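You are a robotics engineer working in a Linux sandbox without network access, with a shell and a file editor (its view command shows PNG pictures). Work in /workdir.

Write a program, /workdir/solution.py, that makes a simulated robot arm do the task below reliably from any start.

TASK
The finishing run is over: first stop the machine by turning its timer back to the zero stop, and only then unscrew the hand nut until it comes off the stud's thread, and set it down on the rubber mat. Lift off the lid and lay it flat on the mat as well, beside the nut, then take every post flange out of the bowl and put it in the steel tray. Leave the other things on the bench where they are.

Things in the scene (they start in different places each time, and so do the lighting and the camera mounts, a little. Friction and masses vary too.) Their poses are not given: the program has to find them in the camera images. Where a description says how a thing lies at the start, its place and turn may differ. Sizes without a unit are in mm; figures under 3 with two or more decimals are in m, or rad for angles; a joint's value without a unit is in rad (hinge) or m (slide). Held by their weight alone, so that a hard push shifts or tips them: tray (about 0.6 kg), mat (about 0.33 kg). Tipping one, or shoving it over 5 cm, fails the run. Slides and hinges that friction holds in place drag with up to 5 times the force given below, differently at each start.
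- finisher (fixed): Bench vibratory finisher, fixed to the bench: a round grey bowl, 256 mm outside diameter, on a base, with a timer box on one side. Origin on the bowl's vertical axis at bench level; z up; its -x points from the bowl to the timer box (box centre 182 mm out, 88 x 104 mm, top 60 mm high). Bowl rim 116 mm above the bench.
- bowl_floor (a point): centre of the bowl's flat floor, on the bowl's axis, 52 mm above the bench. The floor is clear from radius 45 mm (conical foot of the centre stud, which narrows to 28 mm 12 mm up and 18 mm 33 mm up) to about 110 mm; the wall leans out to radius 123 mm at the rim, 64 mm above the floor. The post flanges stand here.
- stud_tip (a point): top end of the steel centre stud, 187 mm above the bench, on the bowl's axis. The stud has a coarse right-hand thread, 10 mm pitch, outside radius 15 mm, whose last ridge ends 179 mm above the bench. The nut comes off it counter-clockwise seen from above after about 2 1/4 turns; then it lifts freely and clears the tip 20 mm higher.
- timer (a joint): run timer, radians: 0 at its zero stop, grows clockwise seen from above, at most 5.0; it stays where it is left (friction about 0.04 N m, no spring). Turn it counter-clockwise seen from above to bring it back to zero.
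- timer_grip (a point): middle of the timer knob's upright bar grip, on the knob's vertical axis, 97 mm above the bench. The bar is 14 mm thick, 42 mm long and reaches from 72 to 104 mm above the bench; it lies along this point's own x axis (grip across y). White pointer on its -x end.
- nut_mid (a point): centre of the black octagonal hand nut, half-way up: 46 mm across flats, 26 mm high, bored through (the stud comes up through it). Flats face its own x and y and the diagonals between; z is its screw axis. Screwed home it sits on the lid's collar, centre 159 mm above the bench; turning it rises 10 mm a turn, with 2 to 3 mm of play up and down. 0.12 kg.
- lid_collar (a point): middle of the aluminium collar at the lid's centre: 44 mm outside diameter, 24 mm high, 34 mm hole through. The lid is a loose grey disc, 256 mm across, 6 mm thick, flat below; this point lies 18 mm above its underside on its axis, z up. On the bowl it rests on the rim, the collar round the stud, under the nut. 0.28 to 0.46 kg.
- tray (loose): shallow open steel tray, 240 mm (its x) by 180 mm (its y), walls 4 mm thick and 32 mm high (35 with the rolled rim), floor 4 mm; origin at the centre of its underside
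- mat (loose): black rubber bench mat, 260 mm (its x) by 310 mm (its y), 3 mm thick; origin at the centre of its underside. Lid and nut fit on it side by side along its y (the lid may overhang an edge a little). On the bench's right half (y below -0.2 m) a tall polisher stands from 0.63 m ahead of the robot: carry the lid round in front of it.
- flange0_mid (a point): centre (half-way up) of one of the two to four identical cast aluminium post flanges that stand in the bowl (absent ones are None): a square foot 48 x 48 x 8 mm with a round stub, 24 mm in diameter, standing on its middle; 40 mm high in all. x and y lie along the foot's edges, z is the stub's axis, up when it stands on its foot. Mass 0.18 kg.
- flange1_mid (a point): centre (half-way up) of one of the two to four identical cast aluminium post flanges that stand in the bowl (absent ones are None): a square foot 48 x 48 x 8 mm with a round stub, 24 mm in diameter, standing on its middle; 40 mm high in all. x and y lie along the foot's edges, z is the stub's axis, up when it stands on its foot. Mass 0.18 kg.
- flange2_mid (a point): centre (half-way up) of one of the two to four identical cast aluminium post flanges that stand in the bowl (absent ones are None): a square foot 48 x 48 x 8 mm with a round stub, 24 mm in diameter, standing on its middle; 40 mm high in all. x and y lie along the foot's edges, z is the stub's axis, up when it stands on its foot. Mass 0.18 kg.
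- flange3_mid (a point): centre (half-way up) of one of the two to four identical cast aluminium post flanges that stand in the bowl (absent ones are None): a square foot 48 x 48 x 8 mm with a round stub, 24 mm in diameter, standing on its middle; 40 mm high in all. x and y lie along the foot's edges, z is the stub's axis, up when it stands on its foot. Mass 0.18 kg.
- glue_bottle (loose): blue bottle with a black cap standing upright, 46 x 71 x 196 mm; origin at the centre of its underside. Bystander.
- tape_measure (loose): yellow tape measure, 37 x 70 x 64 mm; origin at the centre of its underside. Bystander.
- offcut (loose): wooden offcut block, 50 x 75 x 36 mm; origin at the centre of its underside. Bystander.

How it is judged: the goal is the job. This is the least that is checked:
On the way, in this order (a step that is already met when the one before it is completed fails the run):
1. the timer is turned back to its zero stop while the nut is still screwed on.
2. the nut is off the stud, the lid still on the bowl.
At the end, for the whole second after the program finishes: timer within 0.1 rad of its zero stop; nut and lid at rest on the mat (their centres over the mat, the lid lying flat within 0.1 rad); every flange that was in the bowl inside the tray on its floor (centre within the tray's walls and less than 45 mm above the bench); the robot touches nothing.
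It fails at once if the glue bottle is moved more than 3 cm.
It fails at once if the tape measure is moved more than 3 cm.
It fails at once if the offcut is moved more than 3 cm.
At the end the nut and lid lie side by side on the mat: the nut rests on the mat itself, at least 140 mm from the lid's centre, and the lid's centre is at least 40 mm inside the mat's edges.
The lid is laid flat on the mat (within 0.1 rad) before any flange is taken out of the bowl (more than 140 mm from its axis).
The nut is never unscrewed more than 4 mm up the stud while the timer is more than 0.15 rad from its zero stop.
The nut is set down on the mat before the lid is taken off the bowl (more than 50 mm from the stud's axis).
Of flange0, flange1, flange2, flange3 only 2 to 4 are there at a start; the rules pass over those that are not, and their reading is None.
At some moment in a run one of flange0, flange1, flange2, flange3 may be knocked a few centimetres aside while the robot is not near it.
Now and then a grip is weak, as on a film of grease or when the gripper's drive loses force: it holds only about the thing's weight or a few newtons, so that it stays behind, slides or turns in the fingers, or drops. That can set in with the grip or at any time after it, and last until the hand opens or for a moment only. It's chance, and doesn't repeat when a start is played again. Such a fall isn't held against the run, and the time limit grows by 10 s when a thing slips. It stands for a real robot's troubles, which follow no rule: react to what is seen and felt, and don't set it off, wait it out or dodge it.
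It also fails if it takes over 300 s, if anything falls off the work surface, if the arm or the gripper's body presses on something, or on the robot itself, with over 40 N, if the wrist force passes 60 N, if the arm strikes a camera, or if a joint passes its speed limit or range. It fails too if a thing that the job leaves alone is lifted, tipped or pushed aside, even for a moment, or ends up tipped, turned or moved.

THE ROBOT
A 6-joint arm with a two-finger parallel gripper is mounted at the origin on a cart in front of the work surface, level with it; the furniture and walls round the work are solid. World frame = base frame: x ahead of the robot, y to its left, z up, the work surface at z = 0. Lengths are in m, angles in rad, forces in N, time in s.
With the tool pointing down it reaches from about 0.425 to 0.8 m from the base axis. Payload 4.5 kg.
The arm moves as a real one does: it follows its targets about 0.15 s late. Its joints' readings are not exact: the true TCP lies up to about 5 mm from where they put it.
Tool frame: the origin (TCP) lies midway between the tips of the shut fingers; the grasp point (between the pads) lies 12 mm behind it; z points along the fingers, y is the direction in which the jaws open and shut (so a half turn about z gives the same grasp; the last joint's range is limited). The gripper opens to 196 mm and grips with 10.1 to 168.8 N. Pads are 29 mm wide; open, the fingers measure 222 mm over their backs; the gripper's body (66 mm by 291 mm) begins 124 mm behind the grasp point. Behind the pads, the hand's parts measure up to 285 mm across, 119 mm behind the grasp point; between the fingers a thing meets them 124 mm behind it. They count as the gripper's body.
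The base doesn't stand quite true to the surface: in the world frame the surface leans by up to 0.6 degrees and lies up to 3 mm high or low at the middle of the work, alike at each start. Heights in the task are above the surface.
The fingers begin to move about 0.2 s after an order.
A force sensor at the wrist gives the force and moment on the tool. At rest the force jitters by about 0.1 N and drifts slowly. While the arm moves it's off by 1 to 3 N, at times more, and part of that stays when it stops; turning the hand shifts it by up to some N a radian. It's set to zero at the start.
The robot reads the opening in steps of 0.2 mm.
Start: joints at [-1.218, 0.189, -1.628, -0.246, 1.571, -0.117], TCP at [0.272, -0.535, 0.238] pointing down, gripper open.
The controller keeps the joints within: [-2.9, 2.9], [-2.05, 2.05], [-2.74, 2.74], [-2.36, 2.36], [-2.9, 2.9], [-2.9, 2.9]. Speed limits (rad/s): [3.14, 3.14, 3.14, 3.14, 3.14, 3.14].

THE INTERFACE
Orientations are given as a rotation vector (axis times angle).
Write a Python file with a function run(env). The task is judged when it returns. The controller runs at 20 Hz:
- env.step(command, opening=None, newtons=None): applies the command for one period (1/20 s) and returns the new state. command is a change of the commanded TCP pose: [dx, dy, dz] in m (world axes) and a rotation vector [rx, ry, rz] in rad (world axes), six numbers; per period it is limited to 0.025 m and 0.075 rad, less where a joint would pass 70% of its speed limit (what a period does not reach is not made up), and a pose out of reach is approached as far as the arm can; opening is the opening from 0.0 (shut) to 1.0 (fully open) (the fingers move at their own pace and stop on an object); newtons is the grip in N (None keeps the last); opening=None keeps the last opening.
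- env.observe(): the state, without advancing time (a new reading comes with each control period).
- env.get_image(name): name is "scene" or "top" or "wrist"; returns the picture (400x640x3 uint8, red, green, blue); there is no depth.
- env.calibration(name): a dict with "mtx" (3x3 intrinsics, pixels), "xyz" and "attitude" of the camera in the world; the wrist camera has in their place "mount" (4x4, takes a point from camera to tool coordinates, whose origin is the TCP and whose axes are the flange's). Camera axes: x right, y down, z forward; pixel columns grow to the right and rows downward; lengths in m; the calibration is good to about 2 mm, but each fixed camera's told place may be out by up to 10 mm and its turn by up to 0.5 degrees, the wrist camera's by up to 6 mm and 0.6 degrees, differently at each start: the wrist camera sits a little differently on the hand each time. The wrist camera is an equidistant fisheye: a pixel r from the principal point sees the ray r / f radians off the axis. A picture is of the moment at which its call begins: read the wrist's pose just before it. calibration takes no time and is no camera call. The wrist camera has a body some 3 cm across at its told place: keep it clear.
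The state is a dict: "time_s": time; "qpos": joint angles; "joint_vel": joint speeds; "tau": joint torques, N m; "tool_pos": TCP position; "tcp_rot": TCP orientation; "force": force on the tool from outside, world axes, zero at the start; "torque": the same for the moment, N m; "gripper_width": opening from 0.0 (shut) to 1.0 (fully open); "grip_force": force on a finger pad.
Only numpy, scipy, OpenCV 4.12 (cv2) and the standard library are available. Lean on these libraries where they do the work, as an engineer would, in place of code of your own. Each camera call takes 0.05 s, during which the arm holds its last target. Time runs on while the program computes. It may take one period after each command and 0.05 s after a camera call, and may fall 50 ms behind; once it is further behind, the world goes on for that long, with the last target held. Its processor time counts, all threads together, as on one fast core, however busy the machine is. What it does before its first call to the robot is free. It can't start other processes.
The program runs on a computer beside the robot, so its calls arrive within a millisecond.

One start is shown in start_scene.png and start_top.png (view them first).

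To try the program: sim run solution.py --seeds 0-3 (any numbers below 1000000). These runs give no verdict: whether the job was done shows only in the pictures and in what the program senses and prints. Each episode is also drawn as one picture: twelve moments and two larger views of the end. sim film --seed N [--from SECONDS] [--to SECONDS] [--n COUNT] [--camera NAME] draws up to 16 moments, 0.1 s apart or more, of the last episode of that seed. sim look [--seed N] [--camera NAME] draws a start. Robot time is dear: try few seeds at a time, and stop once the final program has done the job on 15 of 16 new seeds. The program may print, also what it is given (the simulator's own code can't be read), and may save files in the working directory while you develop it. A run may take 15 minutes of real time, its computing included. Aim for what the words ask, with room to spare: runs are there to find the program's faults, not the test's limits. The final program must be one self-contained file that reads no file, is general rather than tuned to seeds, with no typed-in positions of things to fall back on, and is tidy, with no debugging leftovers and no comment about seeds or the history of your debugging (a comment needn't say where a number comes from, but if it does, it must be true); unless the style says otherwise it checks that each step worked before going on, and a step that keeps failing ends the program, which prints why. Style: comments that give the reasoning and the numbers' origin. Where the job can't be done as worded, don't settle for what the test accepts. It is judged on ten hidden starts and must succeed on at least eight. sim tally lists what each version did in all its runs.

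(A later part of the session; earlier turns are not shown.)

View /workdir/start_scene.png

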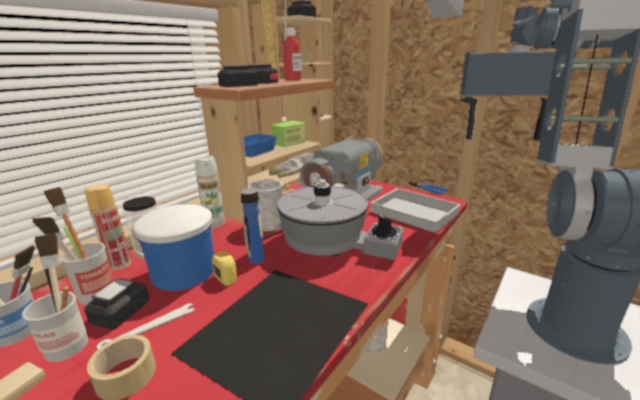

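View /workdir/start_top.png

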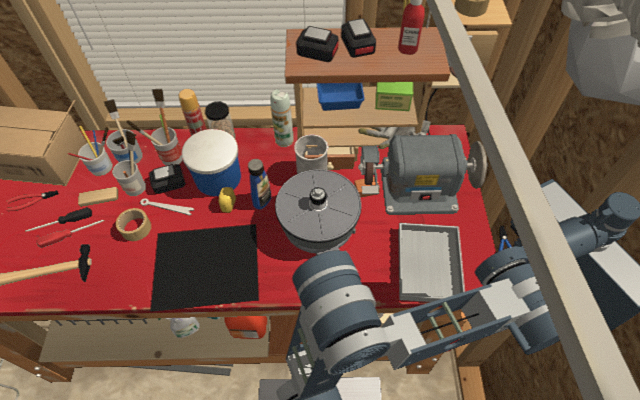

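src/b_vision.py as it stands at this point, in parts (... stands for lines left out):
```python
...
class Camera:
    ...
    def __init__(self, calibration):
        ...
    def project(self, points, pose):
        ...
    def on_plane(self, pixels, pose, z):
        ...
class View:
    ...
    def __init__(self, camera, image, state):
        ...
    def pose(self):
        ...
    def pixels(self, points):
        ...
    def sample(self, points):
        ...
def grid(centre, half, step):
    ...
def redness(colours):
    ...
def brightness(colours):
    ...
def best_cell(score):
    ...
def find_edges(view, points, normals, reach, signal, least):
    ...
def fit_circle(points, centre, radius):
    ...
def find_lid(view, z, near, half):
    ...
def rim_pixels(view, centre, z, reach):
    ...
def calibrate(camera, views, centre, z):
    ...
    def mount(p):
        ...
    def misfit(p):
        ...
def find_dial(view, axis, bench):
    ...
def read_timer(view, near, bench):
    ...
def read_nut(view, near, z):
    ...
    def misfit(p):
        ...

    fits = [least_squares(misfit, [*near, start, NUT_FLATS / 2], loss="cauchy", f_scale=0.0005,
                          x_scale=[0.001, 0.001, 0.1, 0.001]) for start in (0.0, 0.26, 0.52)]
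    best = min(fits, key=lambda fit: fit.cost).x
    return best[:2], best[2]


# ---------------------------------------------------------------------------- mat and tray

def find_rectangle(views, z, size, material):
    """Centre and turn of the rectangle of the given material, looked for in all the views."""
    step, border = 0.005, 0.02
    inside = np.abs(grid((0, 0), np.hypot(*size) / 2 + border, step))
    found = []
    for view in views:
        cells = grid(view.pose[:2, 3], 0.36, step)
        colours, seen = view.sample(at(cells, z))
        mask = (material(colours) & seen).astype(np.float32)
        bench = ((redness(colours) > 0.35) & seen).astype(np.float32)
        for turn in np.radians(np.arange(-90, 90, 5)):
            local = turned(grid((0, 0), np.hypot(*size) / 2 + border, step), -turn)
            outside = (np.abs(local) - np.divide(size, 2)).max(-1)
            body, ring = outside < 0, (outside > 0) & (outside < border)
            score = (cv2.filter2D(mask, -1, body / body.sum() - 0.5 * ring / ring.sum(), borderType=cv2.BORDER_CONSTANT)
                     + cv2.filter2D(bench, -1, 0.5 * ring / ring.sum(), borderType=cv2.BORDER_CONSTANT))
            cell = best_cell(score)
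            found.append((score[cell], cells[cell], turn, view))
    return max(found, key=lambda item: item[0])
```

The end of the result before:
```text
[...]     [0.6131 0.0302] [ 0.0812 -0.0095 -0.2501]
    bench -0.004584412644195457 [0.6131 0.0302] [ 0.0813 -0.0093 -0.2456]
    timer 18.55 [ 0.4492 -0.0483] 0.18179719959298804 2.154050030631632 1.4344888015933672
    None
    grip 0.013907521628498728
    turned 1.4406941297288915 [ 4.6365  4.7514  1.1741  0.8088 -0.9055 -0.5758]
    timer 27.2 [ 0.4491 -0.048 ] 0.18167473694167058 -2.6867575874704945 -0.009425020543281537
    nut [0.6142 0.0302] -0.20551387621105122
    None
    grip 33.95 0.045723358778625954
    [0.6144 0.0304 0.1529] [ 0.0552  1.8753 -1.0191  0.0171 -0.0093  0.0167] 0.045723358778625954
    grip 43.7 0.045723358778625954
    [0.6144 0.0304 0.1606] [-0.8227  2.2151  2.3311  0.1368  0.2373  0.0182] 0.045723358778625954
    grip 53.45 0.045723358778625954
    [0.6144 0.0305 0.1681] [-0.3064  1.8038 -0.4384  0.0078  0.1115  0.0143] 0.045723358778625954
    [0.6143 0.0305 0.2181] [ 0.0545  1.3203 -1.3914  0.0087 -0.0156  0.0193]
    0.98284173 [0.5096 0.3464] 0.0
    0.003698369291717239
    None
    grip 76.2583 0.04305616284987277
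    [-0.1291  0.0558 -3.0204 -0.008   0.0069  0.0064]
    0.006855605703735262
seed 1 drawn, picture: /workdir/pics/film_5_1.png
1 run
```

```bash
cd /workdir; cat > sh.py <<'E'
import cv2,numpy as np,pickle,sys
cal,shots,log,_=pickle.load(open(f'd/{sys.argv[1]}.pk','rb'))
a=int(sys.argv[2]) if len(sys.argv)>2 else 0; b=int(sys.argv[3]) if len(sys.argv)>3 else len(shots)
im=[]
for i,(s,x) in list(enumerate(shots))[a:b]:
    x=x[:270,:,::-1].copy(); cv2.putText(x,'%d t=%.1f'%(i,s['time_s']),(5,15),0,.5,(0,255,0),2); im.append(x)
if len(im)%2: im.append(im[0]*0)
cv2.imwrite('m.png',np.vstack([np.hstack(im[i:i+2]) for i in range(0,len(im),2)])); print(len(shots))
E
python3 sh.py r177048 6
python3 -c "
import pickle,numpy as np
np.set_printoptions(precision=3,suppress=True,linewidth=200)
cal,shots,log,_=pickle.load(open('d/r177048.pk','rb'))
for c,o,n,s in log:
  t=s['time_s']
  if 14.8<t<16.6 or (21.3<t<26.2 and round(t*20)%2==0) or 33.9<t<35.2 or (76.2<t<80 and round(t*20)%2==0): print('%.2f'%t,c[[0,1,2,5]]*1e3,o,s['tool_pos']*1e3,'%.3f'%s['qpos'][5],s['force'],s['torque'][2:],'%.1f %.1f'%(s['gripper_width']*196,s['grip_force']))
"
```

View /workdir/m.png

```text
20
14.85 [-0.  -0.  -0.4  0. ] None [613.145  30.074 193.069] -0.065 [0.511 1.466 0.294] [0.027] 0.4 0.0
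14.90 [-0.  -0.  -0.4  0. ] None [613.145  30.074 192.685] -0.065 [0.541 1.404 0.003] [0.026] 0.4 0.0
14.95 [-0.  -0.  -0.4  0. ] None [613.148  30.076 192.282] -0.065 [ 0.35   1.319 -0.051] [0.024] 0.4 0.0
15.00 [-0.  -0.  -0.4  0. ] None [613.138  30.084 191.873] -0.065 [0.653 1.135 0.199] [0.024] 0.4 0.0
15.05 [-0.  -0.  -0.4  0. ] None [613.146  30.078 191.481] -0.065 [0.395 1.425 0.027] [0.008] 0.4 0.0
15.10 [-0.  -0.  -0.4  0. ] None [613.148  30.079 191.085] -0.065 [0.465 0.892 0.142] [0.024] 0.4 0.0
15.15 [-0.  -0.  -0.4  0. ] None [613.145  30.076 190.676] -0.065 [0.386 0.934 0.027] [0.031] 0.4 0.0
15.20 [-0.  -0.  -0.4  0. ] None [613.143  30.074 190.272] -0.065 [ 0.517  1.004 -0.184] [0.02] 0.4 0.0
15.25 [-0.  -0.  -0.4  0. ] None [613.14   30.072 189.866] -0.065 [ 0.473  1.287 -0.191] [0.028] 0.4 0.0
15.30 [-0.  -0.  -0.4  0. ] None [613.144  30.074 189.485] -0.065 [ 0.332  1.428 -0.256] [0.014] 0.4 0.0
15.35 [-0.  -0.  -0.4  0. ] None [613.143  30.068 189.071] -0.065 [0.72  1.123 0.026] [0.023] 0.4 0.0
15.40 [-0.  -0.  -0.4  0. ] None [613.146  30.06  188.676] -0.065 [0.745 1.25  0.047] [0.04] 0.4 0.0
15.45 [-0.  -0.  -0.4  0. ] None [613.151  30.076 188.285] -0.065 [0.516 1.095 0.073] [0.024] 0.4 0.0
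15.50 [-0.  -0.  -0.4  0. ] None [613.143  30.07  187.878] -0.065 [ 0.72   1.142 -0.089] [0.011] 0.4 0.0
15.55 [-0.  -0.  -0.4  0. ] None [613.148  30.077 187.477] -0.065 [ 0.505  1.216 -0.08 ] [0.021] 0.4 0.0
15.60 [-0.  -0.  -0.4  0. ] None [613.15   30.068 187.082] -0.065 [ 0.412  1.062 -0.142] [0.02] 0.4 0.0
15.65 [-0.  -0.  -0.4  0. ] None [613.144  30.08  186.678] -0.065 [ 0.407  1.169 -0.221] [0.028] 0.4 0.0
15.70 [-0.  -0.  -0.4  0. ] None [613.149  30.08  186.273] -0.065 [ 0.387  0.932 -0.279] [0.019] 0.4 0.0
15.75 [-0.  -0.  -0.4  0. ] None [613.148  30.071 185.887] -0.065 [ 0.319  1.479 -0.323] [0.028] 0.4 0.0
15.80 [-0.  -0.  -0.4  0. ] None [613.14   30.073 185.468] -0.065 [ 0.529  1.284 -0.332] [0.011] 0.4 0.0
15.85 [-0.  -0.  -0.4  0. ] None [613.142  30.075 185.074] -0.065 [0.35  1.317 0.026] [0.017] 0.4 0.0
15.90 [-0.  -0.  -0.4  0. ] None [613.15   30.072 184.679] -0.065 [ 0.37   1.263 -0.299] [0.018] 0.4 0.0
15.95 [-0.  -0.  -0.4  0. ] None [613.145  30.075 184.272] -0.065 [ 0.358  1.161 -0.035] [0.028] 0.4 0.0
16.00 [-0.  -0.  -0.4  0. ] None [613.145  30.083 183.872] -0.065 [0.341 0.994 0.018] [0.011] 0.4 0.0
16.05 [-0.  -0.  -0.4  0. ] None [613.146  30.074 183.474] -0.065 [ 0.212  1.174 -0.077] [0.021] 0.4 0.0
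16.10 [-0.  -0.  -0.4  0. ] None [613.141  30.066 183.073] -0.065 [0.221 0.993 0.062] [0.021] 0.4 0.0
16.15 [-0.  -0.  -0.4  0. ] None [613.148  30.075 182.677] -0.065 [0.421 1.155 0.039] [0.022] 0.4 0.0
16.20 [-0.  -0.  -0.4  0. ] None [613.214  30.071 182.416] -0.065 [-4.986  1.423  6.236] [0.011] 0.4 3.0
16.25 [0.    0.    1.416 0.   ] None [613.259  30.063 182.374] -0.065 [-10.423   1.886  12.239] [0.006] 0.4 6.3
16.30 [0.    0.    2.299 0.   ] None [613.26   30.059 182.37 ] -0.065 [-11.243   1.962  12.897] [0.016] 0.4 6.4
16.35 [0.    0.    4.597 0.   ] None [613.203  30.07  182.453] -0.065 [-3.191  1.461  4.53 ] [0.01] 0.4 2.4
16.40 [0.    0.    4.597 0.   ] None [612.758  30.084 183.031] -0.065 [ 0.404  1.332 -1.722] [0.031] 0.4 0.0
16.45 [0.    0.    4.597 0.   ] None [612.393  30.108 185.268] -0.065 [ 0.408  1.475 -1.818] [0.02] 0.4 0.0
16.50 [0.    0.    4.597 0.   ] None [612.521  30.108 189.095] -0.065 [ 0.2    1.104 -1.104] [0.026] 0.4 0.0
16.55 [0.    0.    4.597 0.   ] None [612.838  30.081 193.733] -0.065 [ 0.372  1.184 -0.671] [0.023] 0.4 0.0
21.40 [0. 0. 0. 0.] None [449.118 -48.439  77.588] 0.724 [-0.126 -0.009 -0.397] [0.011] 33.9 0.0
21.50 [0. 0. 0. 0.] None [449.073 -48.431  76.023] 0.724 [-0.087  0.308 -0.168] [0.007] 33.9 0.0
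21.60 [0. 0. 0. 0.] 0.0 [449.219 -48.468  75.729] 0.724 [0.118 0.23  0.084] [0.001] 33.9 0.0
21.70 [0. 0. 0. 0.] None [449.259 -48.481  75.666] 0.724 [0.203 0.255 0.293] [0.004] 33.9 0.0
21.80 [0. 0. 0. 0.] None [449.256 -48.474  75.635] 0.724 [0.149 0.259 0.334] [0.005] 29.1 0.0
21.90 [0. 0. 0. 0.] None [449.594 -48.093  75.766] 0.724 [ 4.823 -3.255 -6.48 ] [0.069] 13.9 20.2
22.00 [ 0.043 -0.    -0.     0.   ] None [449.606 -48.129  75.757] 0.724 [ 5.843 -0.764 -2.589] [0.062] 13.9 20.0
22.10 [ 0.036 -0.    -0.     0.   ] None [449.604 -48.124  75.735] 0.724 [ 5.051 -0.506 -1.341] [0.068] 13.9 20.0
22.20 [ 0.023 -0.    -0.    60.   ] None [449.621 -48.125  75.733] 0.712 [ 4.483 -0.264  0.468] [-0.125] 13.9 20.0
22.30 [ 0.038  0.     0.    60.   ] None [449.625 -48.11   75.722] 0.638 [5.393 0.671 1.042] [-0.098] 13.9 20.0
22.40 [ 0.023  0.     0.    60.   ] None [449.666 -48.093  75.723] 0.533 [4.483 1.448 1.437] [-0.1] 13.9 20.0
22.50 [ 0.023  0.     0.    60.   ] None [449.706 -48.064  75.721] 0.418 [3.298 1.198 2.704] [-0.094] 13.9 20.0
22.60 [ 0.011  0.     0.    60.   ] None [449.737 -48.021  75.718] 0.299 [3.732 2.772 3.325] [-0.086] 13.9 20.0
22.70 [ 0.     0.     0.012 60.   ] None [449.75  -47.985  75.713] 0.180 [3.242 1.619 3.255] [-0.071] 13.9 20.0
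22.80 [ 0.012  0.     0.    50.804] None [449.768 -47.95   75.712] 0.061 [3.015 3.262 3.068] [-0.059] 13.9 20.0
22.90 [ 0.01   0.004  0.002 41.151] None [449.778 -47.906  75.712] -0.050 [3.663 3.228 3.364] [-0.064] 13.9 20.0
23.00 [ 0.016  0.006  0.008 33.332] None [449.787 -47.881  75.715] -0.144 [3.236 3.709 3.442] [-0.063] 13.9 20.0
23.10 [ 0.     0.009  0.    26.999] None [449.8   -47.855  75.716] -0.222 [2.609 4.06  2.028] [-0.073] 13.9 20.0
23.20 [ 0.001  0.006  0.    21.869] None [449.807 -47.836  75.717] -0.286 [3.641 4.011 2.62 ] [-0.054] 13.9 20.0
23.30 [ 0.002  0.008  0.    17.714] None [449.804 -47.806  75.714] -0.338 [3.262 3.996 2.901] [-0.071] 13.9 20.0
23.40 [ 0.     0.007  0.    14.349] None [449.807 -47.787  75.715] -0.379 [2.696 3.572 2.701] [-0.07] 13.9 20.0
23.50 [ 0.     0.013  0.    11.622] None [449.806 -47.781  75.712] -0.413 [2.99  3.595 2.127] [-0.071] 13.9 20.0
23.60 [ 0.     0.012  0.    10.   ] None [449.821 -47.773  75.72 ] -0.441 [2.071 4.203 2.792] [-0.052] 13.9 20.0
23.70 [ 0.     0.023  0.013 10.   ] None [449.846 -47.765  75.703] -0.465 [1.147 5.099 4.114] [-0.08] 13.9 20.0
23.80 [ 0.     0.028  0.024 10.   ] None [449.838 -47.756  75.699] -0.486 [1.114 4.981 4.519] [-0.067] 13.9 20.0
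23.90 [ 0.     0.026  0.025 10.   ] None [449.834 -47.758  75.711] -0.506 [1.241 5.029 4.396] [-0.059] 13.9 20.0
24.00 [ 0.     0.04   0.017 10.   ] None [449.818 -47.748  75.699] -0.526 [2.    6.159 3.873] [-0.058] 13.9 20.0
24.10 [ 0.     0.04   0.011 10.   ] None [449.816 -47.743  75.709] -0.546 [2.096 5.535 3.477] [-0.065] 13.9 20.0
24.20 [ 0.     0.041  0.01  10.   ] None [449.8   -47.737  75.707] -0.566 [2.903 5.868 3.689] [-0.056] 13.9 20.0
24.30 [ 0.005  0.041  0.01  10.   ] None [449.803 -47.723  75.719] -0.586 [3.675 5.614 3.21 ] [-0.06] 13.9 20.0
24.40 [ 0.006  0.03   0.001 10.   ] None [449.795 -47.707  75.715] -0.606 [3.637 5.548 2.383] [-0.045] 13.9 20.0
24.50 [ 0.008  0.033  0.    10.   ] None [449.797 -47.705  75.72 ] -0.626 [4.34  5.38  2.235] [-0.046] 13.9 20.0
24.60 [ 0.015  0.031  0.    10.   ] None [449.789 -47.688  75.718] -0.646 [3.873 5.182 2.049] [-0.054] 13.9 20.0
24.70 [ 0.016  0.036  0.    10.   ] None [449.786 -47.677  75.725] -0.666 [4.208 5.468 1.91 ] [-0.06] 13.9 20.0
24.80 [ 0.022  0.031  0.    10.   ] None [449.779 -47.66   75.728] -0.685 [4.383 4.962 1.541] [-0.053] 13.9 20.0
24.90 [ 0.022  0.021  0.    10.   ] None [449.777 -47.656  75.727] -0.705 [4.697 4.485 1.154] [-0.059] 13.9 20.0
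25.00 [  0.      0.      0.    -29.654] None [449.76  -47.634  75.713] -0.723 [4.782 3.996 0.704] [-0.636] 14.1 20.2
25.10 [0. 0. 0. 0.] None [449.745 -47.645  75.706] -0.722 [4.944 4.313 0.92 ] [-0.633] 14.1 20.2
25.20 [0. 0. 0. 0.] None [449.745 -47.637  75.707] -0.717 [4.821 3.939 0.601] [-0.504] 14.1 20.1
25.30 [0. 0. 0. 0.] None [449.297 -48.191  75.503] -0.716 [0.523 2.03  0.193] [0.026] 27.2 0.0
25.40 [0. 0. 0. 0.] None [449.292 -48.192  75.503] -0.715 [0.471 1.93  0.144] [0.028] 33.1 0.0
25.50 [0.    0.    4.977 0.   ] None [449.078 -48.019  75.697] -0.714 [ 0.42   1.765 -1.564] [0.031] 33.9 0.0
25.60 [0.    0.    9.955 0.   ] None [448.746 -47.686  80.602] -0.714 [ 0.261  1.713 -2.17 ] [0.019] 33.9 0.0
25.70 [0.    0.    9.955 0.   ] None [449.037 -47.755  93.585] -0.714 [ 1.202  1.15  -1.801] [0.029] 33.9 0.0
25.80 [0.    0.    4.977 0.   ] None [449.71  -47.884 111.155] -0.714 [-0.187  1.792  0.359] [0.024] 33.9 0.0
25.90 [0. 0. 0. 0.] 0.40816326530612246 [450.166 -47.982 125.756] -0.714 [0.887 2.249 1.721] [0.032] 33.9 0.0
26.00 [0. 0. 0. 0.] None [450.072 -47.92  132.654] -0.714 [0.364 1.724 1.526] [0.013] 33.9 0.0
26.10 [0. 0. 0. 0.] None [449.654 -47.654 134.391] -0.714 [0.52  1.658 0.159] [0.008] 38.9 0.0
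33.95 [0. 0. 0. 0.] None [614.33   30.068 145.653] 2.496 [-1.606  0.091  0.152] [-0.002] 65.9 0.0
34.00 [0. 0. 0. 0.] 0.0 [614.328  30.074 145.642] 2.496 [-1.482  0.11   0.148] [-0.022] 65.9 0.0
34.05 [ 0. -0.  0.  0.] None [614.317  30.07  145.623] 2.496 [-1.528  0.043  0.108] [-0.011] 65.9 0.0
34.10 [-0. -0. -0.  0.] None [614.308  30.071 145.599] 2.496 [-1.598  0.245  0.04 ] [-0.005] 65.9 0.0
34.15 [-0.  0. -0.  0.] None [614.297  30.073 145.588] 2.496 [-1.497  0.187 -0.   ] [-0.02] 65.9 0.0
34.20 [-0.  0. -0.  0.] None [614.293  30.074 145.583] 2.496 [-1.603  0.181  0.02 ] [-0.01] 61.2 0.0
34.25 [-0.  0. -0.  0.] None [614.286  30.077 145.569] 2.496 [-1.545  0.177  0.109] [-0.006] 52.4 0.0
34.30 [-0.  0. -0.  0.] None [614.28   30.053 145.562] 2.496 [-1.811 -0.518  0.014] [-0.016] 45.7 50.0
34.35 [-0. -0. -0.  0.] None [614.288  30.061 145.571] 2.496 [-1.477 -0.039  0.026] [-0.009] 45.7 50.0
34.40 [ 0. -0. -0.  0.] None [614.294  30.063 145.58 ] 2.496 [-1.549  0.067 -0.075] [-0.011] 45.7 50.0
34.45 [-0. -0. -0.  0.] None [614.294  30.066 145.575] 2.496 [-1.588  0.148  0.068] [-0.013] 45.7 50.0
34.50 [-0. -0. -0.  0.] None [614.288  30.07  145.571] 2.496 [-1.431  0.074  0.064] [-0.001] 45.7 50.0
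34.55 [ 0.     0.     0.094 58.905] None [614.284  30.065 145.564] 2.496 [-1.524  0.136  0.066] [-0.025] 45.7 50.0
34.60 [ 0.     0.     0.094 58.905] None [614.293  30.075 145.57 ] 2.484 [-1.338  0.086  0.1  ] [-0.037] 45.7 50.0
34.65 [ 0.     0.     0.094 58.905] None [614.289  30.076 145.575] 2.454 [-1.226  0.145  0.724] [-0.02] 45.7 50.0
34.70 [ 0.     0.     0.094 58.905] None [614.298  30.075 145.586] 2.411 [-1.349 -0.08   0.849] [-0.032] 45.7 50.0
34.75 [ 0.     0.     0.094 58.905] None [614.296  30.074 145.581] 2.362 [-1.295 -0.359  1.017] [-0.034] 45.7 50.0
34.80 [ 0.     0.     0.094 58.905] None [614.306  30.077 145.598] 2.308 [-1.189 -0.251  2.106] [-0.027] 45.7 50.0
34.85 [ 0.     0.     0.094 58.905] None [614.315  30.066 145.604] 2.252 [-1.199  0.044  1.962] [-0.031] 45.7 50.0
34.90 [ 0.     0.     0.094 58.905] None [614.327  30.075 145.62 ] 2.195 [-0.212 -0.557  2.5  ] [-0.028] 45.7 50.0
34.95 [ 0.     0.     0.094 58.905] None [614.335  30.079 145.628] 2.137 [-0.671  0.007  2.609] [-0.029] 45.7 50.0
35.00 [ 0.     0.     0.094 58.905] None [614.352  30.071 145.651] 2.079 [-0.726 -0.449  2.776] [-0.03] 45.7 50.0
35.05 [ 0.     0.     0.094 58.905] None [614.331  30.075 145.654] 2.020 [0.043 0.003 2.152] [-0.016] 45.7 50.0
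35.10 [ 0.     0.     0.094 58.905] None [614.318  30.072 145.667] 1.961 [0.169 0.277 3.05 ] [-0.031] 45.7 50.0
35.15 [ 0.     0.     0.094 58.905] None [614.31   30.08  145.697] 1.902 [-0.243 -0.573  2.441] [-0.033] 45.7 50.0
76.21 [0. 0. 0. 0.] None [613.028  30.147 122.95 ] -0.065 [ 0.242  1.233 -0.122] [0.014] 65.9 0.0
76.31 [0. 0. 0. 0.] 0.0 [613.171  30.135 122.743] -0.065 [0.351 1.119 0.119] [0.016] 65.9 0.0
76.41 [-0.  0. -0.  0.] None [613.21   30.131 122.696] -0.065 [0.486 1.125 0.262] [0.018] 65.9 0.0
76.51 [-0.  0. -0.  0.] None [613.202  30.132 122.666] -0.065 [0.444 1.154 0.204] [0.03] 61.2 0.0
76.61 [-0.  0.  0.  0.] None [613.176  30.165 122.623] -0.065 [0.099 0.694 0.099] [-0.013] 43.2 70.5
76.71 [-0. -0. -0.  0.] None [613.173  30.165 122.615] -0.065 [0.511 0.684 0.261] [-0.017] 43.1 70.0
76.81 [-0. -0.  0.  0.] None [613.171  30.165 122.617] -0.065 [0.547 0.73  0.3  ] [0.01] 43.1 70.0
76.91 [0.  0.  1.7 0. ] None [613.164  30.161 122.616] -0.065 [1.764 0.748 0.971] [0.004] 43.1 70.0
77.01 [0.  0.  1.7 0. ] None [612.065  30.242 122.948] -0.065 [ 0.236  1.288 -3.694] [0.025] 43.1 70.0
77.11 [0.  0.  1.7 0. ] None [612.086  30.245 126.069] -0.065 [ 0.305  1.44  -2.959] [0.007] 43.1 70.0
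77.21 [0.  0.  1.7 0. ] None [612.675  30.205 130.296] -0.065 [ 0.65   1.341 -2.113] [0.026] 43.1 70.0
77.31 [0.  0.  1.7 0. ] None [612.9    30.188 134.159] -0.065 [ 0.513  1.241 -2.917] [0.017] 43.1 70.0
77.41 [0.  0.  1.7 0. ] None [613.016  30.187 137.814] -0.065 [ 0.259  1.491 -2.809] [0.009] 43.1 70.0
77.51 [0.  0.  1.7 0. ] None [613.068  30.187 141.344] -0.065 [ 0.217  1.348 -2.889] [0.022] 43.1 70.0
77.61 [0.  0.  1.7 0. ] None [613.106  30.177 144.821] -0.065 [ 0.222  0.703 -2.802] [0.021] 43.1 70.0
77.71 [0.  0.  1.7 0. ] None [613.119  30.178 148.258] -0.065 [ 0.047  0.879 -2.623] [0.026] 43.1 70.0
77.81 [0.  0.  1.7 0. ] None [613.133  30.173 151.691] -0.065 [ 0.489  1.172 -2.987] [0.02] 43.1 70.0
77.91 [0.  0.  1.7 0. ] None [613.149  30.188 155.099] -0.065 [ 0.766  1.623 -2.849] [0.031] 43.1 70.0
78.01 [0.  0.  1.7 0. ] None [613.137  30.176 158.489] -0.065 [ 0.089  1.12  -3.202] [0.015] 43.1 70.0
78.11 [0.  0.  1.7 0. ] None [613.139  30.176 161.898] -0.065 [-0.075  1.23  -3.042] [0.015] 43.1 70.0
78.21 [0.  0.  1.7 0. ] None [613.136  30.177 165.293] -0.065 [ 0.388  1.308 -3.006] [0.016] 43.1 70.0
78.31 [0.  0.  1.7 0. ] None [613.147  30.176 168.709] -0.065 [ 0.509  1.39  -3.028] [0.036] 43.1 70.0
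78.41 [0.  0.  1.7 0. ] None [613.148  30.167 172.111] -0.065 [-0.056  1.277 -2.817] [0.024] 43.1 70.0
78.51 [0.  0.  1.7 0. ] None [613.143  30.174 175.495] -0.065 [ 0.529  1.144 -2.387] [0.013] 43.1 70.0
78.61 [0.  0.  1.7 0. ] None [613.145  30.171 178.902] -0.065 [ 1.152  1.677 -2.611] [0.015] 43.1 70.0
78.71 [0.  0.  1.7 0. ] None [613.144  30.176 182.302] -0.065 [ 0.584  1.391 -3.002] [0.024] 43.1 70.0
78.81 [0.  0.  1.7 0. ] None [613.143  30.179 185.698] -0.065 [ 0.451  1.331 -2.888] [0.035] 43.1 70.0
78.91 [0.  0.  1.7 0. ] None [613.14   30.177 189.097] -0.065 [ 0.47   0.73  -2.507] [0.034] 43.1 70.0
79.01 [0.  0.  1.7 0. ] None [613.141  30.181 192.49 ] -0.065 [ 0.625  1.11  -3.171] [0.019] 43.1 70.0
79.11 [0.  0.  1.7 0. ] None [613.14   30.187 195.893] -0.065 [ 0.793  1.056 -2.829] [0.023] 43.1 70.0
79.21 [0.  0.  1.7 0. ] None [613.155  30.127 199.31 ] -0.065 [ 0.097  0.791 -2.962] [0.019] 43.1 70.0
79.31 [0.  0.  1.7 0. ] None [613.138  30.132 202.697] -0.065 [ 0.479  1.414 -2.636] [0.026] 43.1 70.0
79.41 [0. 0. 0. 0.] None [613.224  30.112 205.85 ] -0.065 [ 0.304  1.548 -2.115] [0.02] 43.1 70.0
79.51 [0. 0. 0. 0.] None [613.245  30.119 207.195] -0.065 [ 0.446  1.187 -2.19 ] [0.027] 43.1 70.0
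79.61 [0. 0. 0. 0.] None [613.097  30.136 207.37 ] -0.065 [ 0.423  1.158 -2.61 ] [0.036] 43.1 70.0
79.71 [0. 0. 0. 0.] None [613.076  30.132 207.412] -0.065 [ 0.618  1.229 -2.771] [0.014] 43.1 70.0
79.81 [0. 0. 0. 0.] None [613.082  30.125 207.447] -0.065 [ 0.448  1.07  -2.783] [0.025] 43.1 70.0
```

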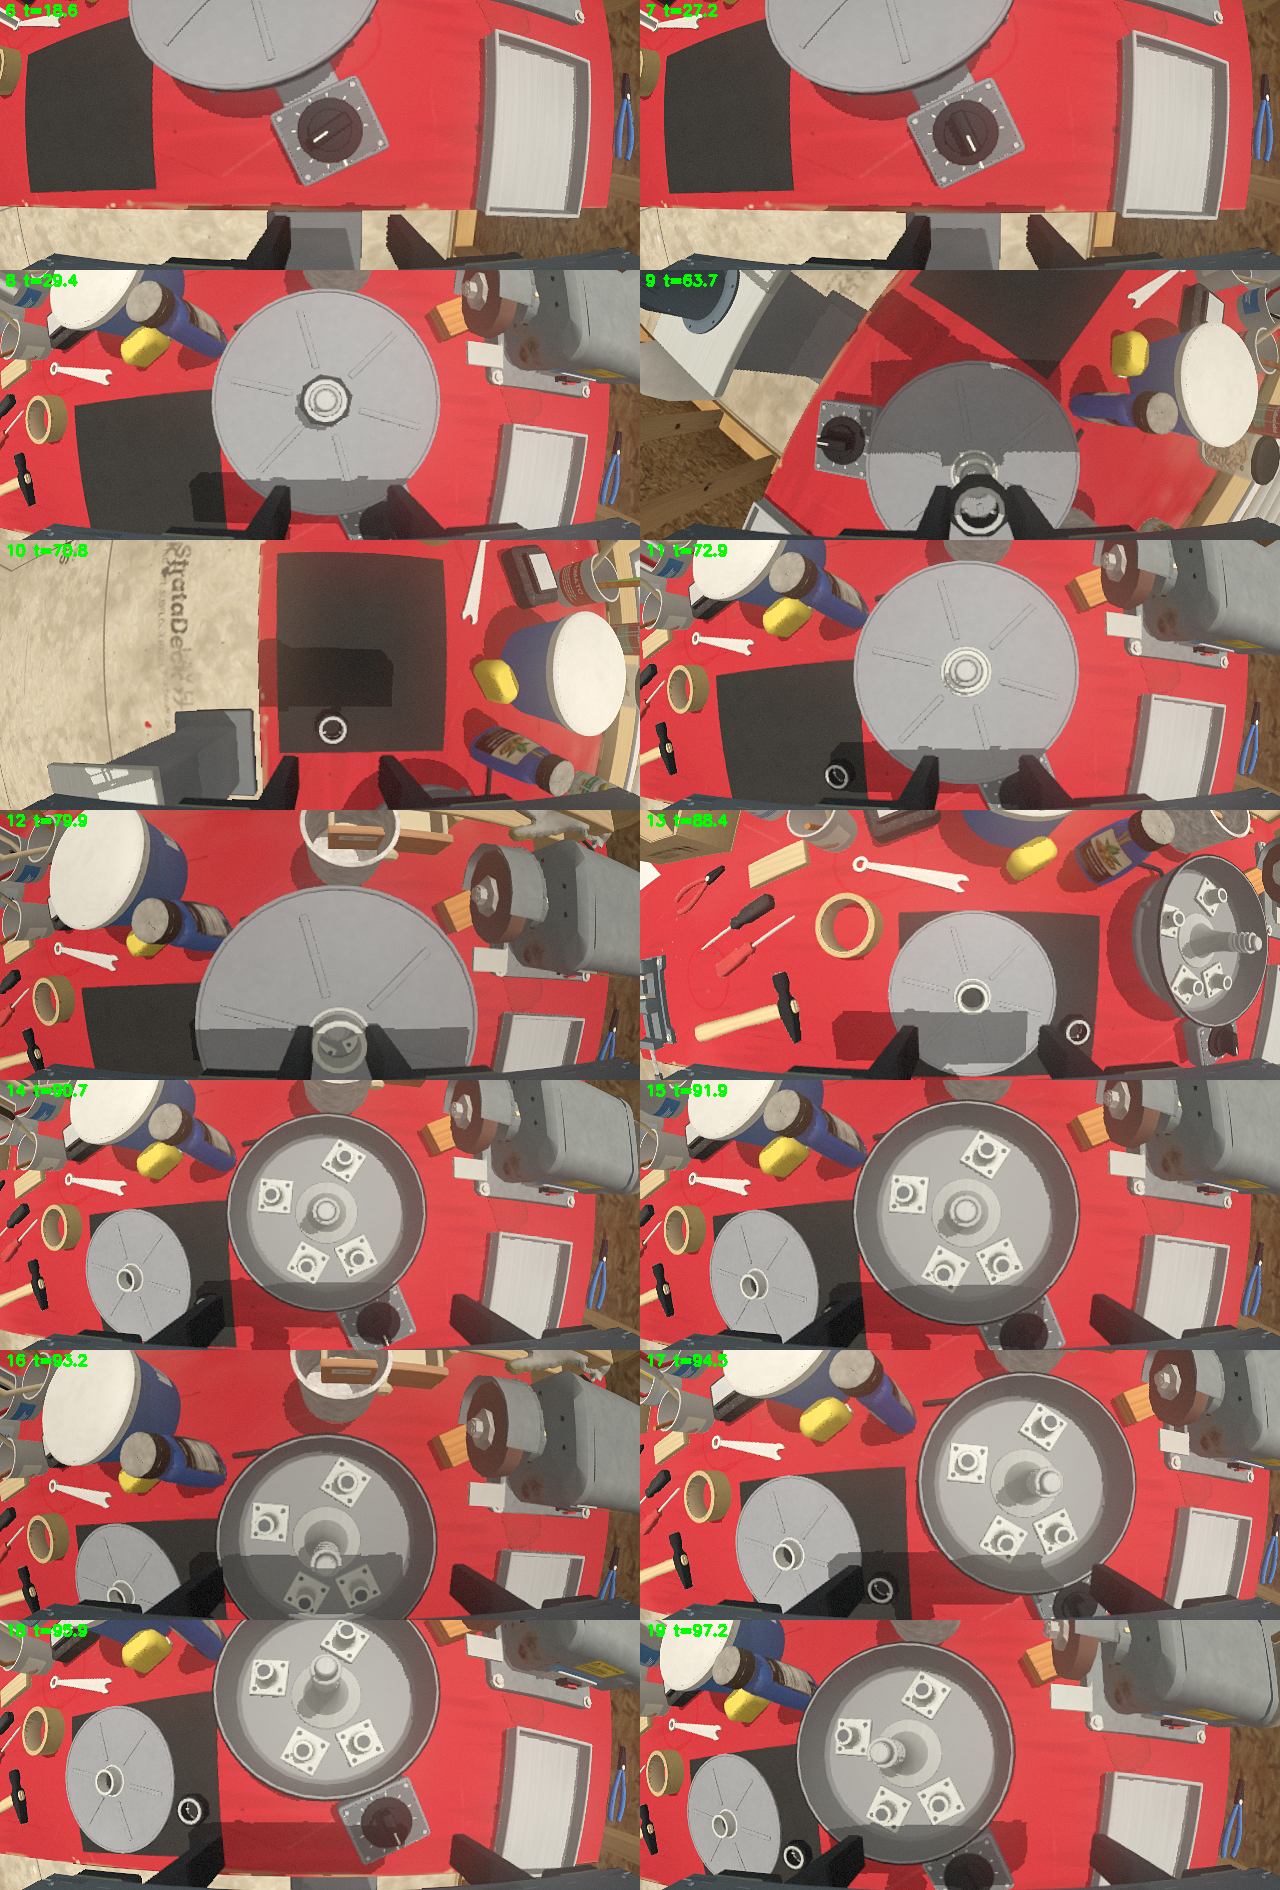

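```bash
cd /workdir; cat > t3.py <<'E'
from lib import *
import pickle,time
cal,shots,log,_=pickle.load(open('d/r177048.pk','rb'));cam=Camera(cal['wrist'])
V=[View(cam,im,s) for s,im in shots];b=-.0046
c=calibrate(cam,V[2:6],np.array([.613,.03]),.122+b)
def o(v,c,h,z,st): return np.clip(v.sample(at(grid(c,h,st),z+b))[0][::-1,::-1,::-1],0,255).astype('u1')
cv2.imwrite('m.png',np.vstack([np.hstack([o(V[15],c,.12,.06,.0004),o(V[15],c,.12,.092,.0004)]),np.hstack([o(V[16],c+(.068,-.025),.03,.06,.0002),o(V[16],c+(.068,-.025),.03,.092,.0002),o(V[13],(.462,.232),.03,.027,.0002),o(V[13],(.51,.39),.03,.03,.0002)])[:,:1202]]))
# plane sweep
G=grid((.68,0),(.25,.45),.002);zs=np.arange(0,.32,.005);cost=[]
for z in zs:
    S=[V[i].sample(at(G,z+b)) for i in (14,15,16,17,19,11)]
    I=np.array([s[0] for s in S]);W=np.array([s[1] for s in S])[...,None]
    n=W.sum(0);m=(I*W).sum(0)/np.maximum(n,1);v=(np.abs(I-m)*W).sum(0).sum(-1)/np.maximum(n[...,0]-1,1)
    v[n[...,0]<3]=200; cost.append(cv2.blur(v.astype('f4'),(7,7)))
t=[cv2.putText(o(V[14],(.7,0),(.2,.3),z,.001).copy(),str(z),(5,20),0,.7,(0,255,0),2)//2+o(V[16],(.7,0),(.2,.3),z,.001)//2 for z in (.12,.15,.17,.19,.21,.23)]
cv2.imwrite('m2.png',np.vstack([np.hstack(t[i:i+2]) for i in (0,2,4)]))
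E
python3 t3.py
```

View /workdir/m.png

View /workdir/m2.png

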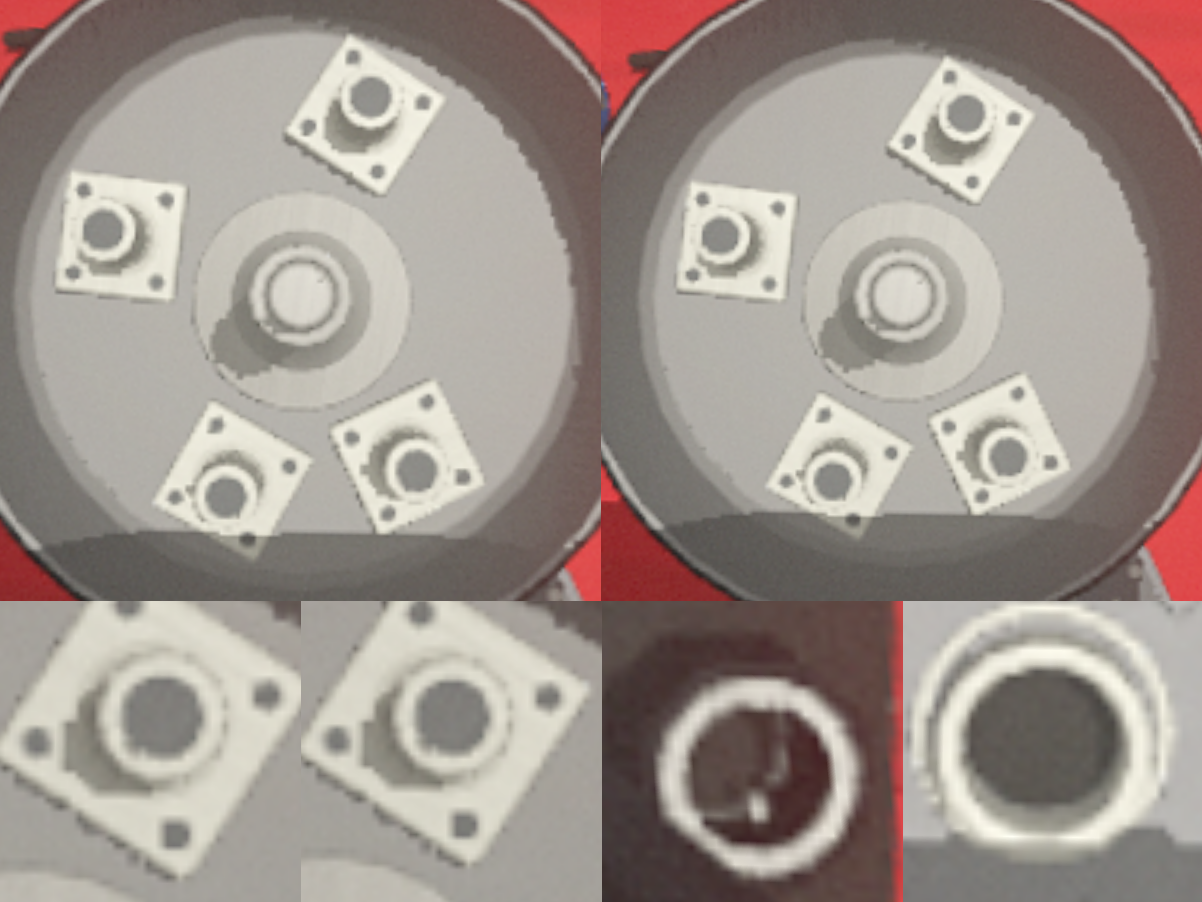

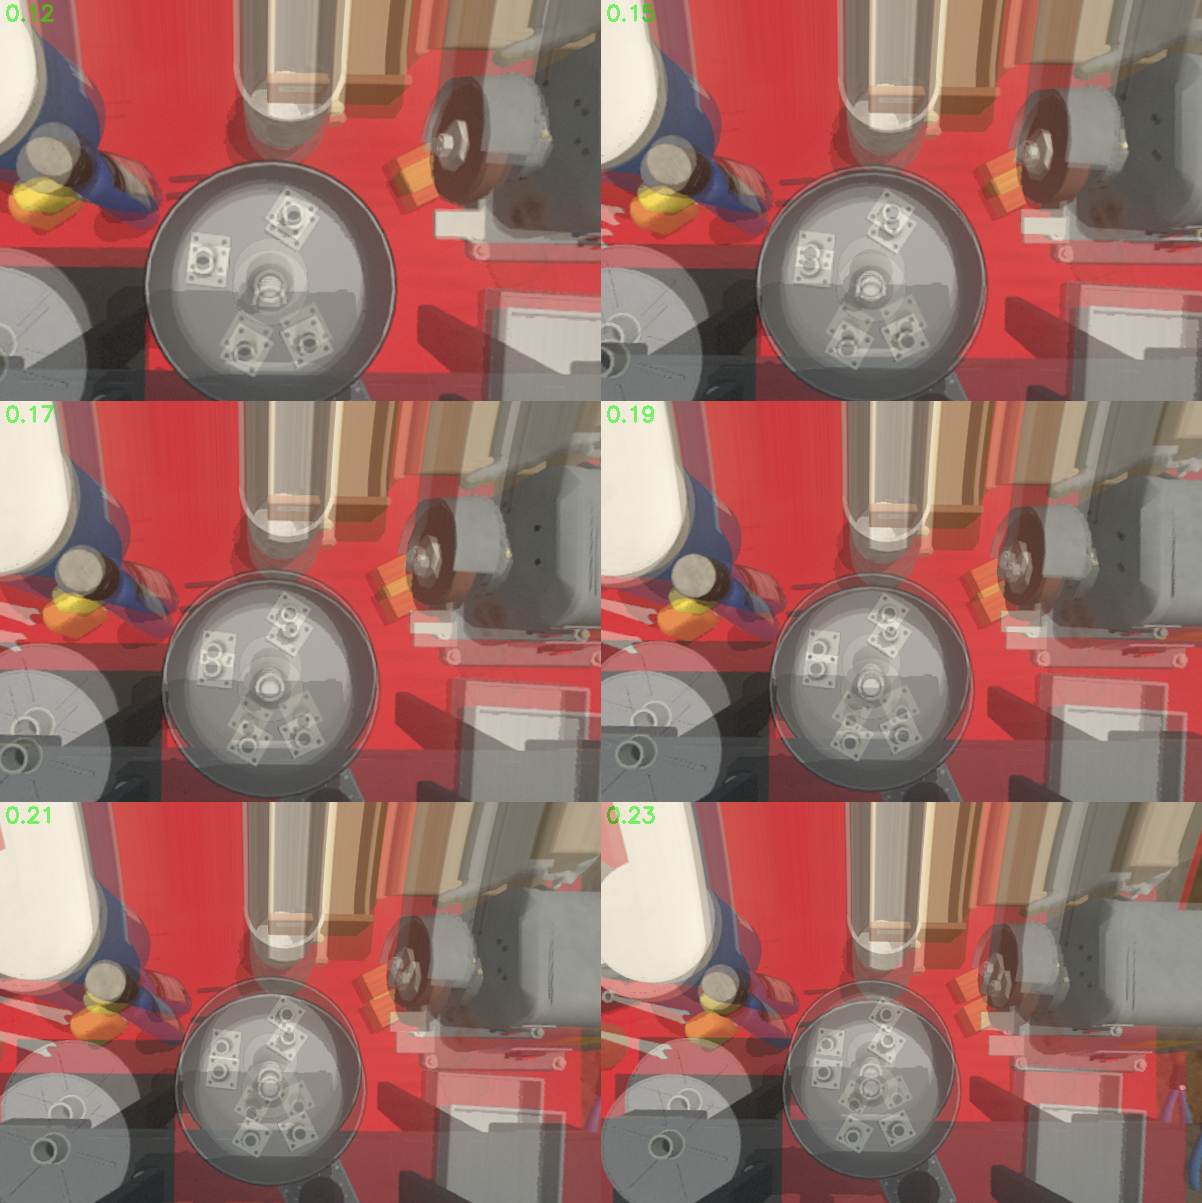

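```bash
cd /workdir; python3 - <<'E'
s=open('src/b_vision.py').read()
s=s[:s.index('# ---------------------------------------------------------------------------- mat and tray')]
s+='''# ---------------------------------------------------------------------------- mat and tray

def rectangle(size, count):
    """Points along a centred rectangle's sides, short of the corners, and their outward normals."""
    along = np.linspace(-0.85, 0.85, count)
    normals = np.repeat(unit(np.arange(4) * np.pi / 2), count, axis=0)
    return (normals + turned(normals, np.pi / 2) * np.tile(along, 4)[:, None]) * size / 2, normals


def find_rectangle(views, z, size, dark, name):
    """Centre and turn of a dark or a light rectangle on the red bench, with its edge at height z."""
    step, border = 0.005, 0.02
    window = grid((0, 0), np.hypot(*size) / 2 + border, step)
    found = []
    for view in views:
        cells = grid(view.pose[:2, 3], 0.3, step)
        colours, seen = view.sample(at(cells, z))
        red = (redness(colours) > 0.35) & seen
        # The mat's green is under a third of the bench's red, the tray's about equal to it.
        is_dark = brightness(colours) < 0.42 * np.median(colours[red, 0])
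        material = (is_dark == dark) & ~red & seen
        for turn in np.radians(np.arange(-90, 90, 6)):
            outside = (np.abs(turned(window, -turn)) - np.divide(size, 2)).max(-1)
            body, ring = outside < 0, (outside > 0) & (outside < border)
            score = sum(cv2.filter2D(mask.astype(np.float32), -1, kernel, borderType=cv2.BORDER_CONSTANT)
                        for mask, kernel in ((material, body / body.sum()), (red, ring / ring.sum() - body / body.sum())))
            cell = best_cell(score)
            found.append((score[cell], np.r_[cells[cell], turn], view))
    score, pose, view = max(found, key=lambda item: item[0])
    outline, normals = rectangle(size, 20)
    for reach in (0.02, 0.005):
        points, good = find_edges(view, at(pose[:2] + turned(outline, pose[2]), z), turned(normals, pose[2]),
                                  reach, redness, 0.12)
        if score < 1.0 or good.sum() < 25:
            raise Failure(f"the {name} is not in sight")
        pose = least_squares(lambda p: np.sum((turned(points[:, :2] - p[:2], -p[2]) - outline) * normals, 1)[good],
                             pose, loss="soft_l1", f_scale=0.001, x_scale=[0.001, 0.001, 0.01]).x
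    print('DBG',name,score,good.sum(),pose)
    return pose[:2], pose[2]


'''
open('src/b_vision.py','w').write(s)
E
cat > src/c_parts.py <<'E'
# ---------------------------------------------------------------------------- loose parts

class Shape:
    """A part in one of its resting poses: the edges seen from above, and how to grip it.

    edges: rows of x, y, z and the direction (x, y) in which the picture gets brighter there.
    period: the turn after which it looks the same. least: the match score that counts as found.
    jaw_turns: yaws of the hand that grip it, relative to the part. width: its size between the pads.
    grip_z: height of the TCP above the support. radius, top: the room it takes up.
    """

    def __init__(self, edges, period, least, jaw_turns, width, grip_z, radius, top):
        self.edges = np.vstack(edges)
        self.turns = np.arange(0, period - 1e-6, np.radians(7.5))
        self.least, self.jaw_turns, self.width = least, jaw_turns, width
        self.grip_z, self.radius, self.top = grip_z, radius, top


class Part:
    """A shape found at xy, turned by `turn`, on a support at height z."""

    def __init__(self, shape, xy, z, turn=0.0, score=1.0):
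        self.shape, self.xy, self.z, self.turn, self.score = shape, xy, z, turn, score


def circle_edge(centre, radius, z, count, bright_inside):
    normals = unit(np.linspace(0, 2 * np.pi, count, endpoint=False))
    return np.c_[at(centre + radius * normals, z), -normals if bright_inside else normals]


def line_edge(start, end, count, brighter):
    return np.c_[np.linspace(start, end, count), np.tile(brighter, (count, 1))]


def standing_flange():
    """Bolt holes (3 mm radius at +-17 mm) and the stub's dark centre (8 mm) were measured in pictures."""
    outline, normals = rectangle((FOOT, FOOT), 7)
    edges = [np.c_[at(outline, FOOT_H), -normals], circle_edge((0, 0), 0.008, FLANGE_H, 20, False)]
    edges += [circle_edge((x, y), 0.003, FOOT_H, 6, False) for x in (-0.017, 0.017) for y in (-0.017, 0.017)]
    # Gripping 22 mm up keeps 18 mm of the stub between the pads and, in the bowl, the hand's body
    # 205 mm above the bench: over the stud and the glue bottle.
    return Shape(edges, np.pi / 2, 0.45, np.radians(np.arange(0, 360, 10)), STUB_D, 0.022, FOOT / 2, FLANGE_H)


def lying_flange():
    """On one edge of its foot and the end of its stub, which points along x; gripped across the foot."""
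    tilt = np.arctan2((FOOT - STUB_D) / 2, FLANGE_H - FOOT_H)
    half, stub = FOOT / 2, STUB_D / 2

    def point(along, across, up):
        along -= FOOT_H
        return (along * np.cos(tilt) + up * np.sin(tilt), across, (up + half) * np.cos(tilt) - along * np.sin(tilt))

    edges = [line_edge(point(0, -0.021, half), point(0, 0.021, half), 10, (1, 0)),
             line_edge(point(FLANGE_H, -0.008, 0.009), point(FLANGE_H, 0.008, 0.009), 6, (-1, 0))]
    for side in (-1, 1):
        edges += [line_edge(point(0.002, side * half, half), point(0.006, side * half, half), 3, (0, -side)),
                  line_edge(point(FOOT_H, side * 0.014, half), point(FOOT_H, side * 0.022, half), 4, (-1, 0)),
                  line_edge(point(0.020, side * stub, 0), point(0.038, side * stub, 0), 7, (0, -side))]
    return Shape(edges, 2 * np.pi, 0.55, np.array([0, np.pi]), FOOT, 0.022, 0.03, 0.048)


def flat_nut():
    """The light ring on top (15.5 to 19.5 mm radius) was measured in pictures."""
    normals = np.repeat(unit(np.arange(8) * np.pi / 4), 4, axis=0)
    outline = normals * NUT_FLATS / 2 + turned(normals, np.pi / 2) * np.tile([-0.0075, -0.003, 0.003, 0.0075], 8)[:, None]
    edges = [np.c_[at(outline, NUT_H), normals], circle_edge((0, 0), 0.0155, NUT_H, 16, False),
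             circle_edge((0, 0), 0.0195, NUT_H, 16, True)]
    return Shape(edges, np.pi / 4, 0.45, np.arange(8) * np.pi / 4, NUT_FLATS, 0.005, 0.025, NUT_H)


STANDING_FLANGE, LYING_FLANGE, FLAT_NUT = standing_flange(), lying_flange(), flat_nut()


def find_parts(views, shapes, centre, half, z, signal=brightness):
    """Parts resting at height z within `half` of centre, best match first.

    A match is the mean agreement of the shape's edges with the direction of the picture's
    gradient, so it does not depend on the lighting. Each edge is looked for in the plan picture
    of its own height, which takes care of parallax.
    """
    step, layer, pad = 0.0015, 0.004, 28
    cells = grid(centre, np.add(half, pad * step), step)
    rows, columns = cells.shape[0] - 2 * pad, cells.shape[1] - 2 * pad
    fields = {}

    def field(level):
        if level not in fields:
            total, count = 0, 0
            for view in views:
                colours, seen = view.sample(at(cells, z + level * layer))
                shade = cv2.GaussianBlur(np.log(signal(colours) + 15), (0, 0), 0.6)
                slope = np.stack(np.gradient(shade))
                # Steps of under some 3 % a cell are noise and count for little.
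                total = total + slope / np.sqrt(np.sum(slope ** 2, 0) + 0.03 ** 2) * seen
                count = count + seen
            fields[level] = (total / np.maximum(count, 1)).astype(np.float32)
        return fields[level]

    matches = []
    for shape in shapes:
        levels = np.round(shape.edges[:, 2] / layer).astype(int)
        scores = np.zeros((len(shape.turns), rows, columns), np.float32)
        for score, turn in zip(scores, shape.turns):
            offsets = np.round(turned(shape.edges[:, :2], turn) / step).astype(int) + pad
            directions = (turned(shape.edges[:, 3:], turn) / len(levels)).astype(np.float32)
            for level, (i, j), (dx, dy) in zip(levels, offsets, directions):
                window = field(level)[:, i:i + rows, j:j + columns]
                score += dx * window[0] + dy * window[1]
        best = scores.max(0)
        for i, j in np.argwhere((best > shape.least) & (best == ndimage.maximum_filter(best, 15))):
            matches.append(Part(shape, cells[i + pad, j + pad], z, shape.turns[np.argmax(scores[:, i, j])], best[i, j]))
    parts = []
    for part in sorted(matches, key=lambda part: part.shape.least - part.score):
        if all(np.linalg.norm(part.xy - other.xy) > 0.04 for other in parts):
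            parts.append(part)
    return parts


E
cat src/[abc]_*.py > lib.py; cat > t4.py <<'E'
from lib import *
import pickle,time
np.set_printoptions(precision=4,suppress=True)
cal,shots,log,_=pickle.load(open('d/r177048.pk','rb'));cam=Camera(cal['wrist'])
V=[View(cam,im,s) for s,im in shots];b=-.0046
c=calibrate(cam,V[2:6],np.array([.613,.03]),.122+b)
find_rectangle(V[:2],b+.003,MAT_SIZE,True,'mat');find_rectangle(V[:2],b+.035,TRAY_SIZE,False,'tray')
for S in (STANDING_FLANGE,LYING_FLANGE,FLAT_NUT): S.least=.2
for i in (14,15,16,19):
  for S in (STANDING_FLANGE,LYING_FLANGE):
    t=time.process_time();P=find_parts([V[i]],[S],c,.1,b+.052);print(i,[(p.xy,round(float(p.score),2)) for p in P[:6]],time.process_time()-t)
for i in (10,13,17,18):
    P=find_parts([V[i]],[FLAT_NUT],(.5,.25),.15,b+.003);print(i,[(p.xy,round(float(p.score),2)) for p in P[:4]])
E
python3 t4.py
```

```text
DBG mat 1.9838693 80 [ 0.5074  0.3452 -0.0082]
DBG tray 1.6823509 61 [ 0.4683 -0.3431 -0.0621]
14 [(array([0.5411, 0.0572]), 0.95), (array([0.6386, 0.1022]), 0.94), (array([ 0.5501, -0.0118]), 0.88), (array([0.6881, 0.0047]), 0.87), (array([0.6296, 0.0197]), 0.32), (array([0.5126, 0.0947]), 0.29)] 0.020125408000000178
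14 [(array([ 0.5471, -0.0163]), 0.52), (array([0.5381, 0.0902]), 0.51), (array([0.6926, 0.0047]), 0.5), (array([0.5396, 0.0392]), 0.49), (array([0.5396, 0.1307]), 0.48), (array([0.6356, 0.1067]), 0.47)] 0.050313169000000046
15 [(array([0.5411, 0.0572]), 0.95), (array([0.6386, 0.1022]), 0.95), (array([ 0.5501, -0.0133]), 0.9), (array([0.6881, 0.0047]), 0.87), (array([0.6296, 0.0197]), 0.32), (array([0.6926, 0.1232]), 0.28)] 0.018671037000000057
15 [(array([ 0.5456, -0.0118]), 0.51), (array([0.6431, 0.1022]), 0.49), (array([0.6911, 0.0032]), 0.49), (array([0.5381, 0.0527]), 0.48), (array([0.7046, 0.1157]), 0.46), (array([0.5441, 0.0932]), 0.43)] 0.04466108699999993
16 [(array([0.6386, 0.1037]), 0.95), (array([0.6881, 0.0047]), 0.9), (array([ 0.5501, -0.0118]), 0.66), (array([0.5411, 0.0587]), 0.45), (array([0.5801, 0.0167]), 0.31), (array([0.6086, 0.0497]), 0.29)] 0.019460258000000064
16 [(array([0.5891, 0.0527]), 0.61), (array([0.5906, 0.0092]), 0.58), (array([0.6611, 0.0992]), 0.54), (array([0.6986, 0.0242]), 0.5), (array([ 0.6941, -0.0223]), 0.47), (array([ 0.6086, -0.0703]), 0.47)] 0.04445953700000005
19 [(array([0.6401, 0.1037]), 0.91), (array([0.5411, 0.0587]), 0.89), (array([0.6881, 0.0047]), 0.88), (array([ 0.5516, -0.0118]), 0.88), (array([ 0.5441, -0.0658]), 0.32), (array([0.6326, 0.0632]), 0.31)] 0.02059429800000001
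19 [(array([0.5696, 0.0617]), 0.57), (array([ 0.6806, -0.0148]), 0.55), (array([0.6611, 0.1052]), 0.55), (array([ 0.5471, -0.0148]), 0.52), (array([0.6866, 0.0287]), 0.49), (array([0.6371, 0.0542]), 0.48)] 0.04536013799999994
10 [(array([0.4595, 0.2305]), 0.44), (array([0.4475, 0.28  ]), 0.26), (array([0.521, 0.319]), 0.25), (array([0.377, 0.28 ]), 0.25)]
13 [(array([0.512 , 0.3925]), 0.34), (array([0.5585, 0.1615]), 0.3), (array([0.509 , 0.1225]), 0.26), (array([0.623, 0.163]), 0.26)]
17 [(array([0.5165, 0.385 ]), 0.34), (array([0.644, 0.148]), 0.27), (array([0.635 , 0.1045]), 0.24), (array([0.497, 0.151]), 0.23)]
18 [(array([0.461, 0.235]), 0.48), (array([0.515, 0.382]), 0.37), (array([0.5105, 0.1   ]), 0.27), (array([0.602 , 0.1675]), 0.26)]
```

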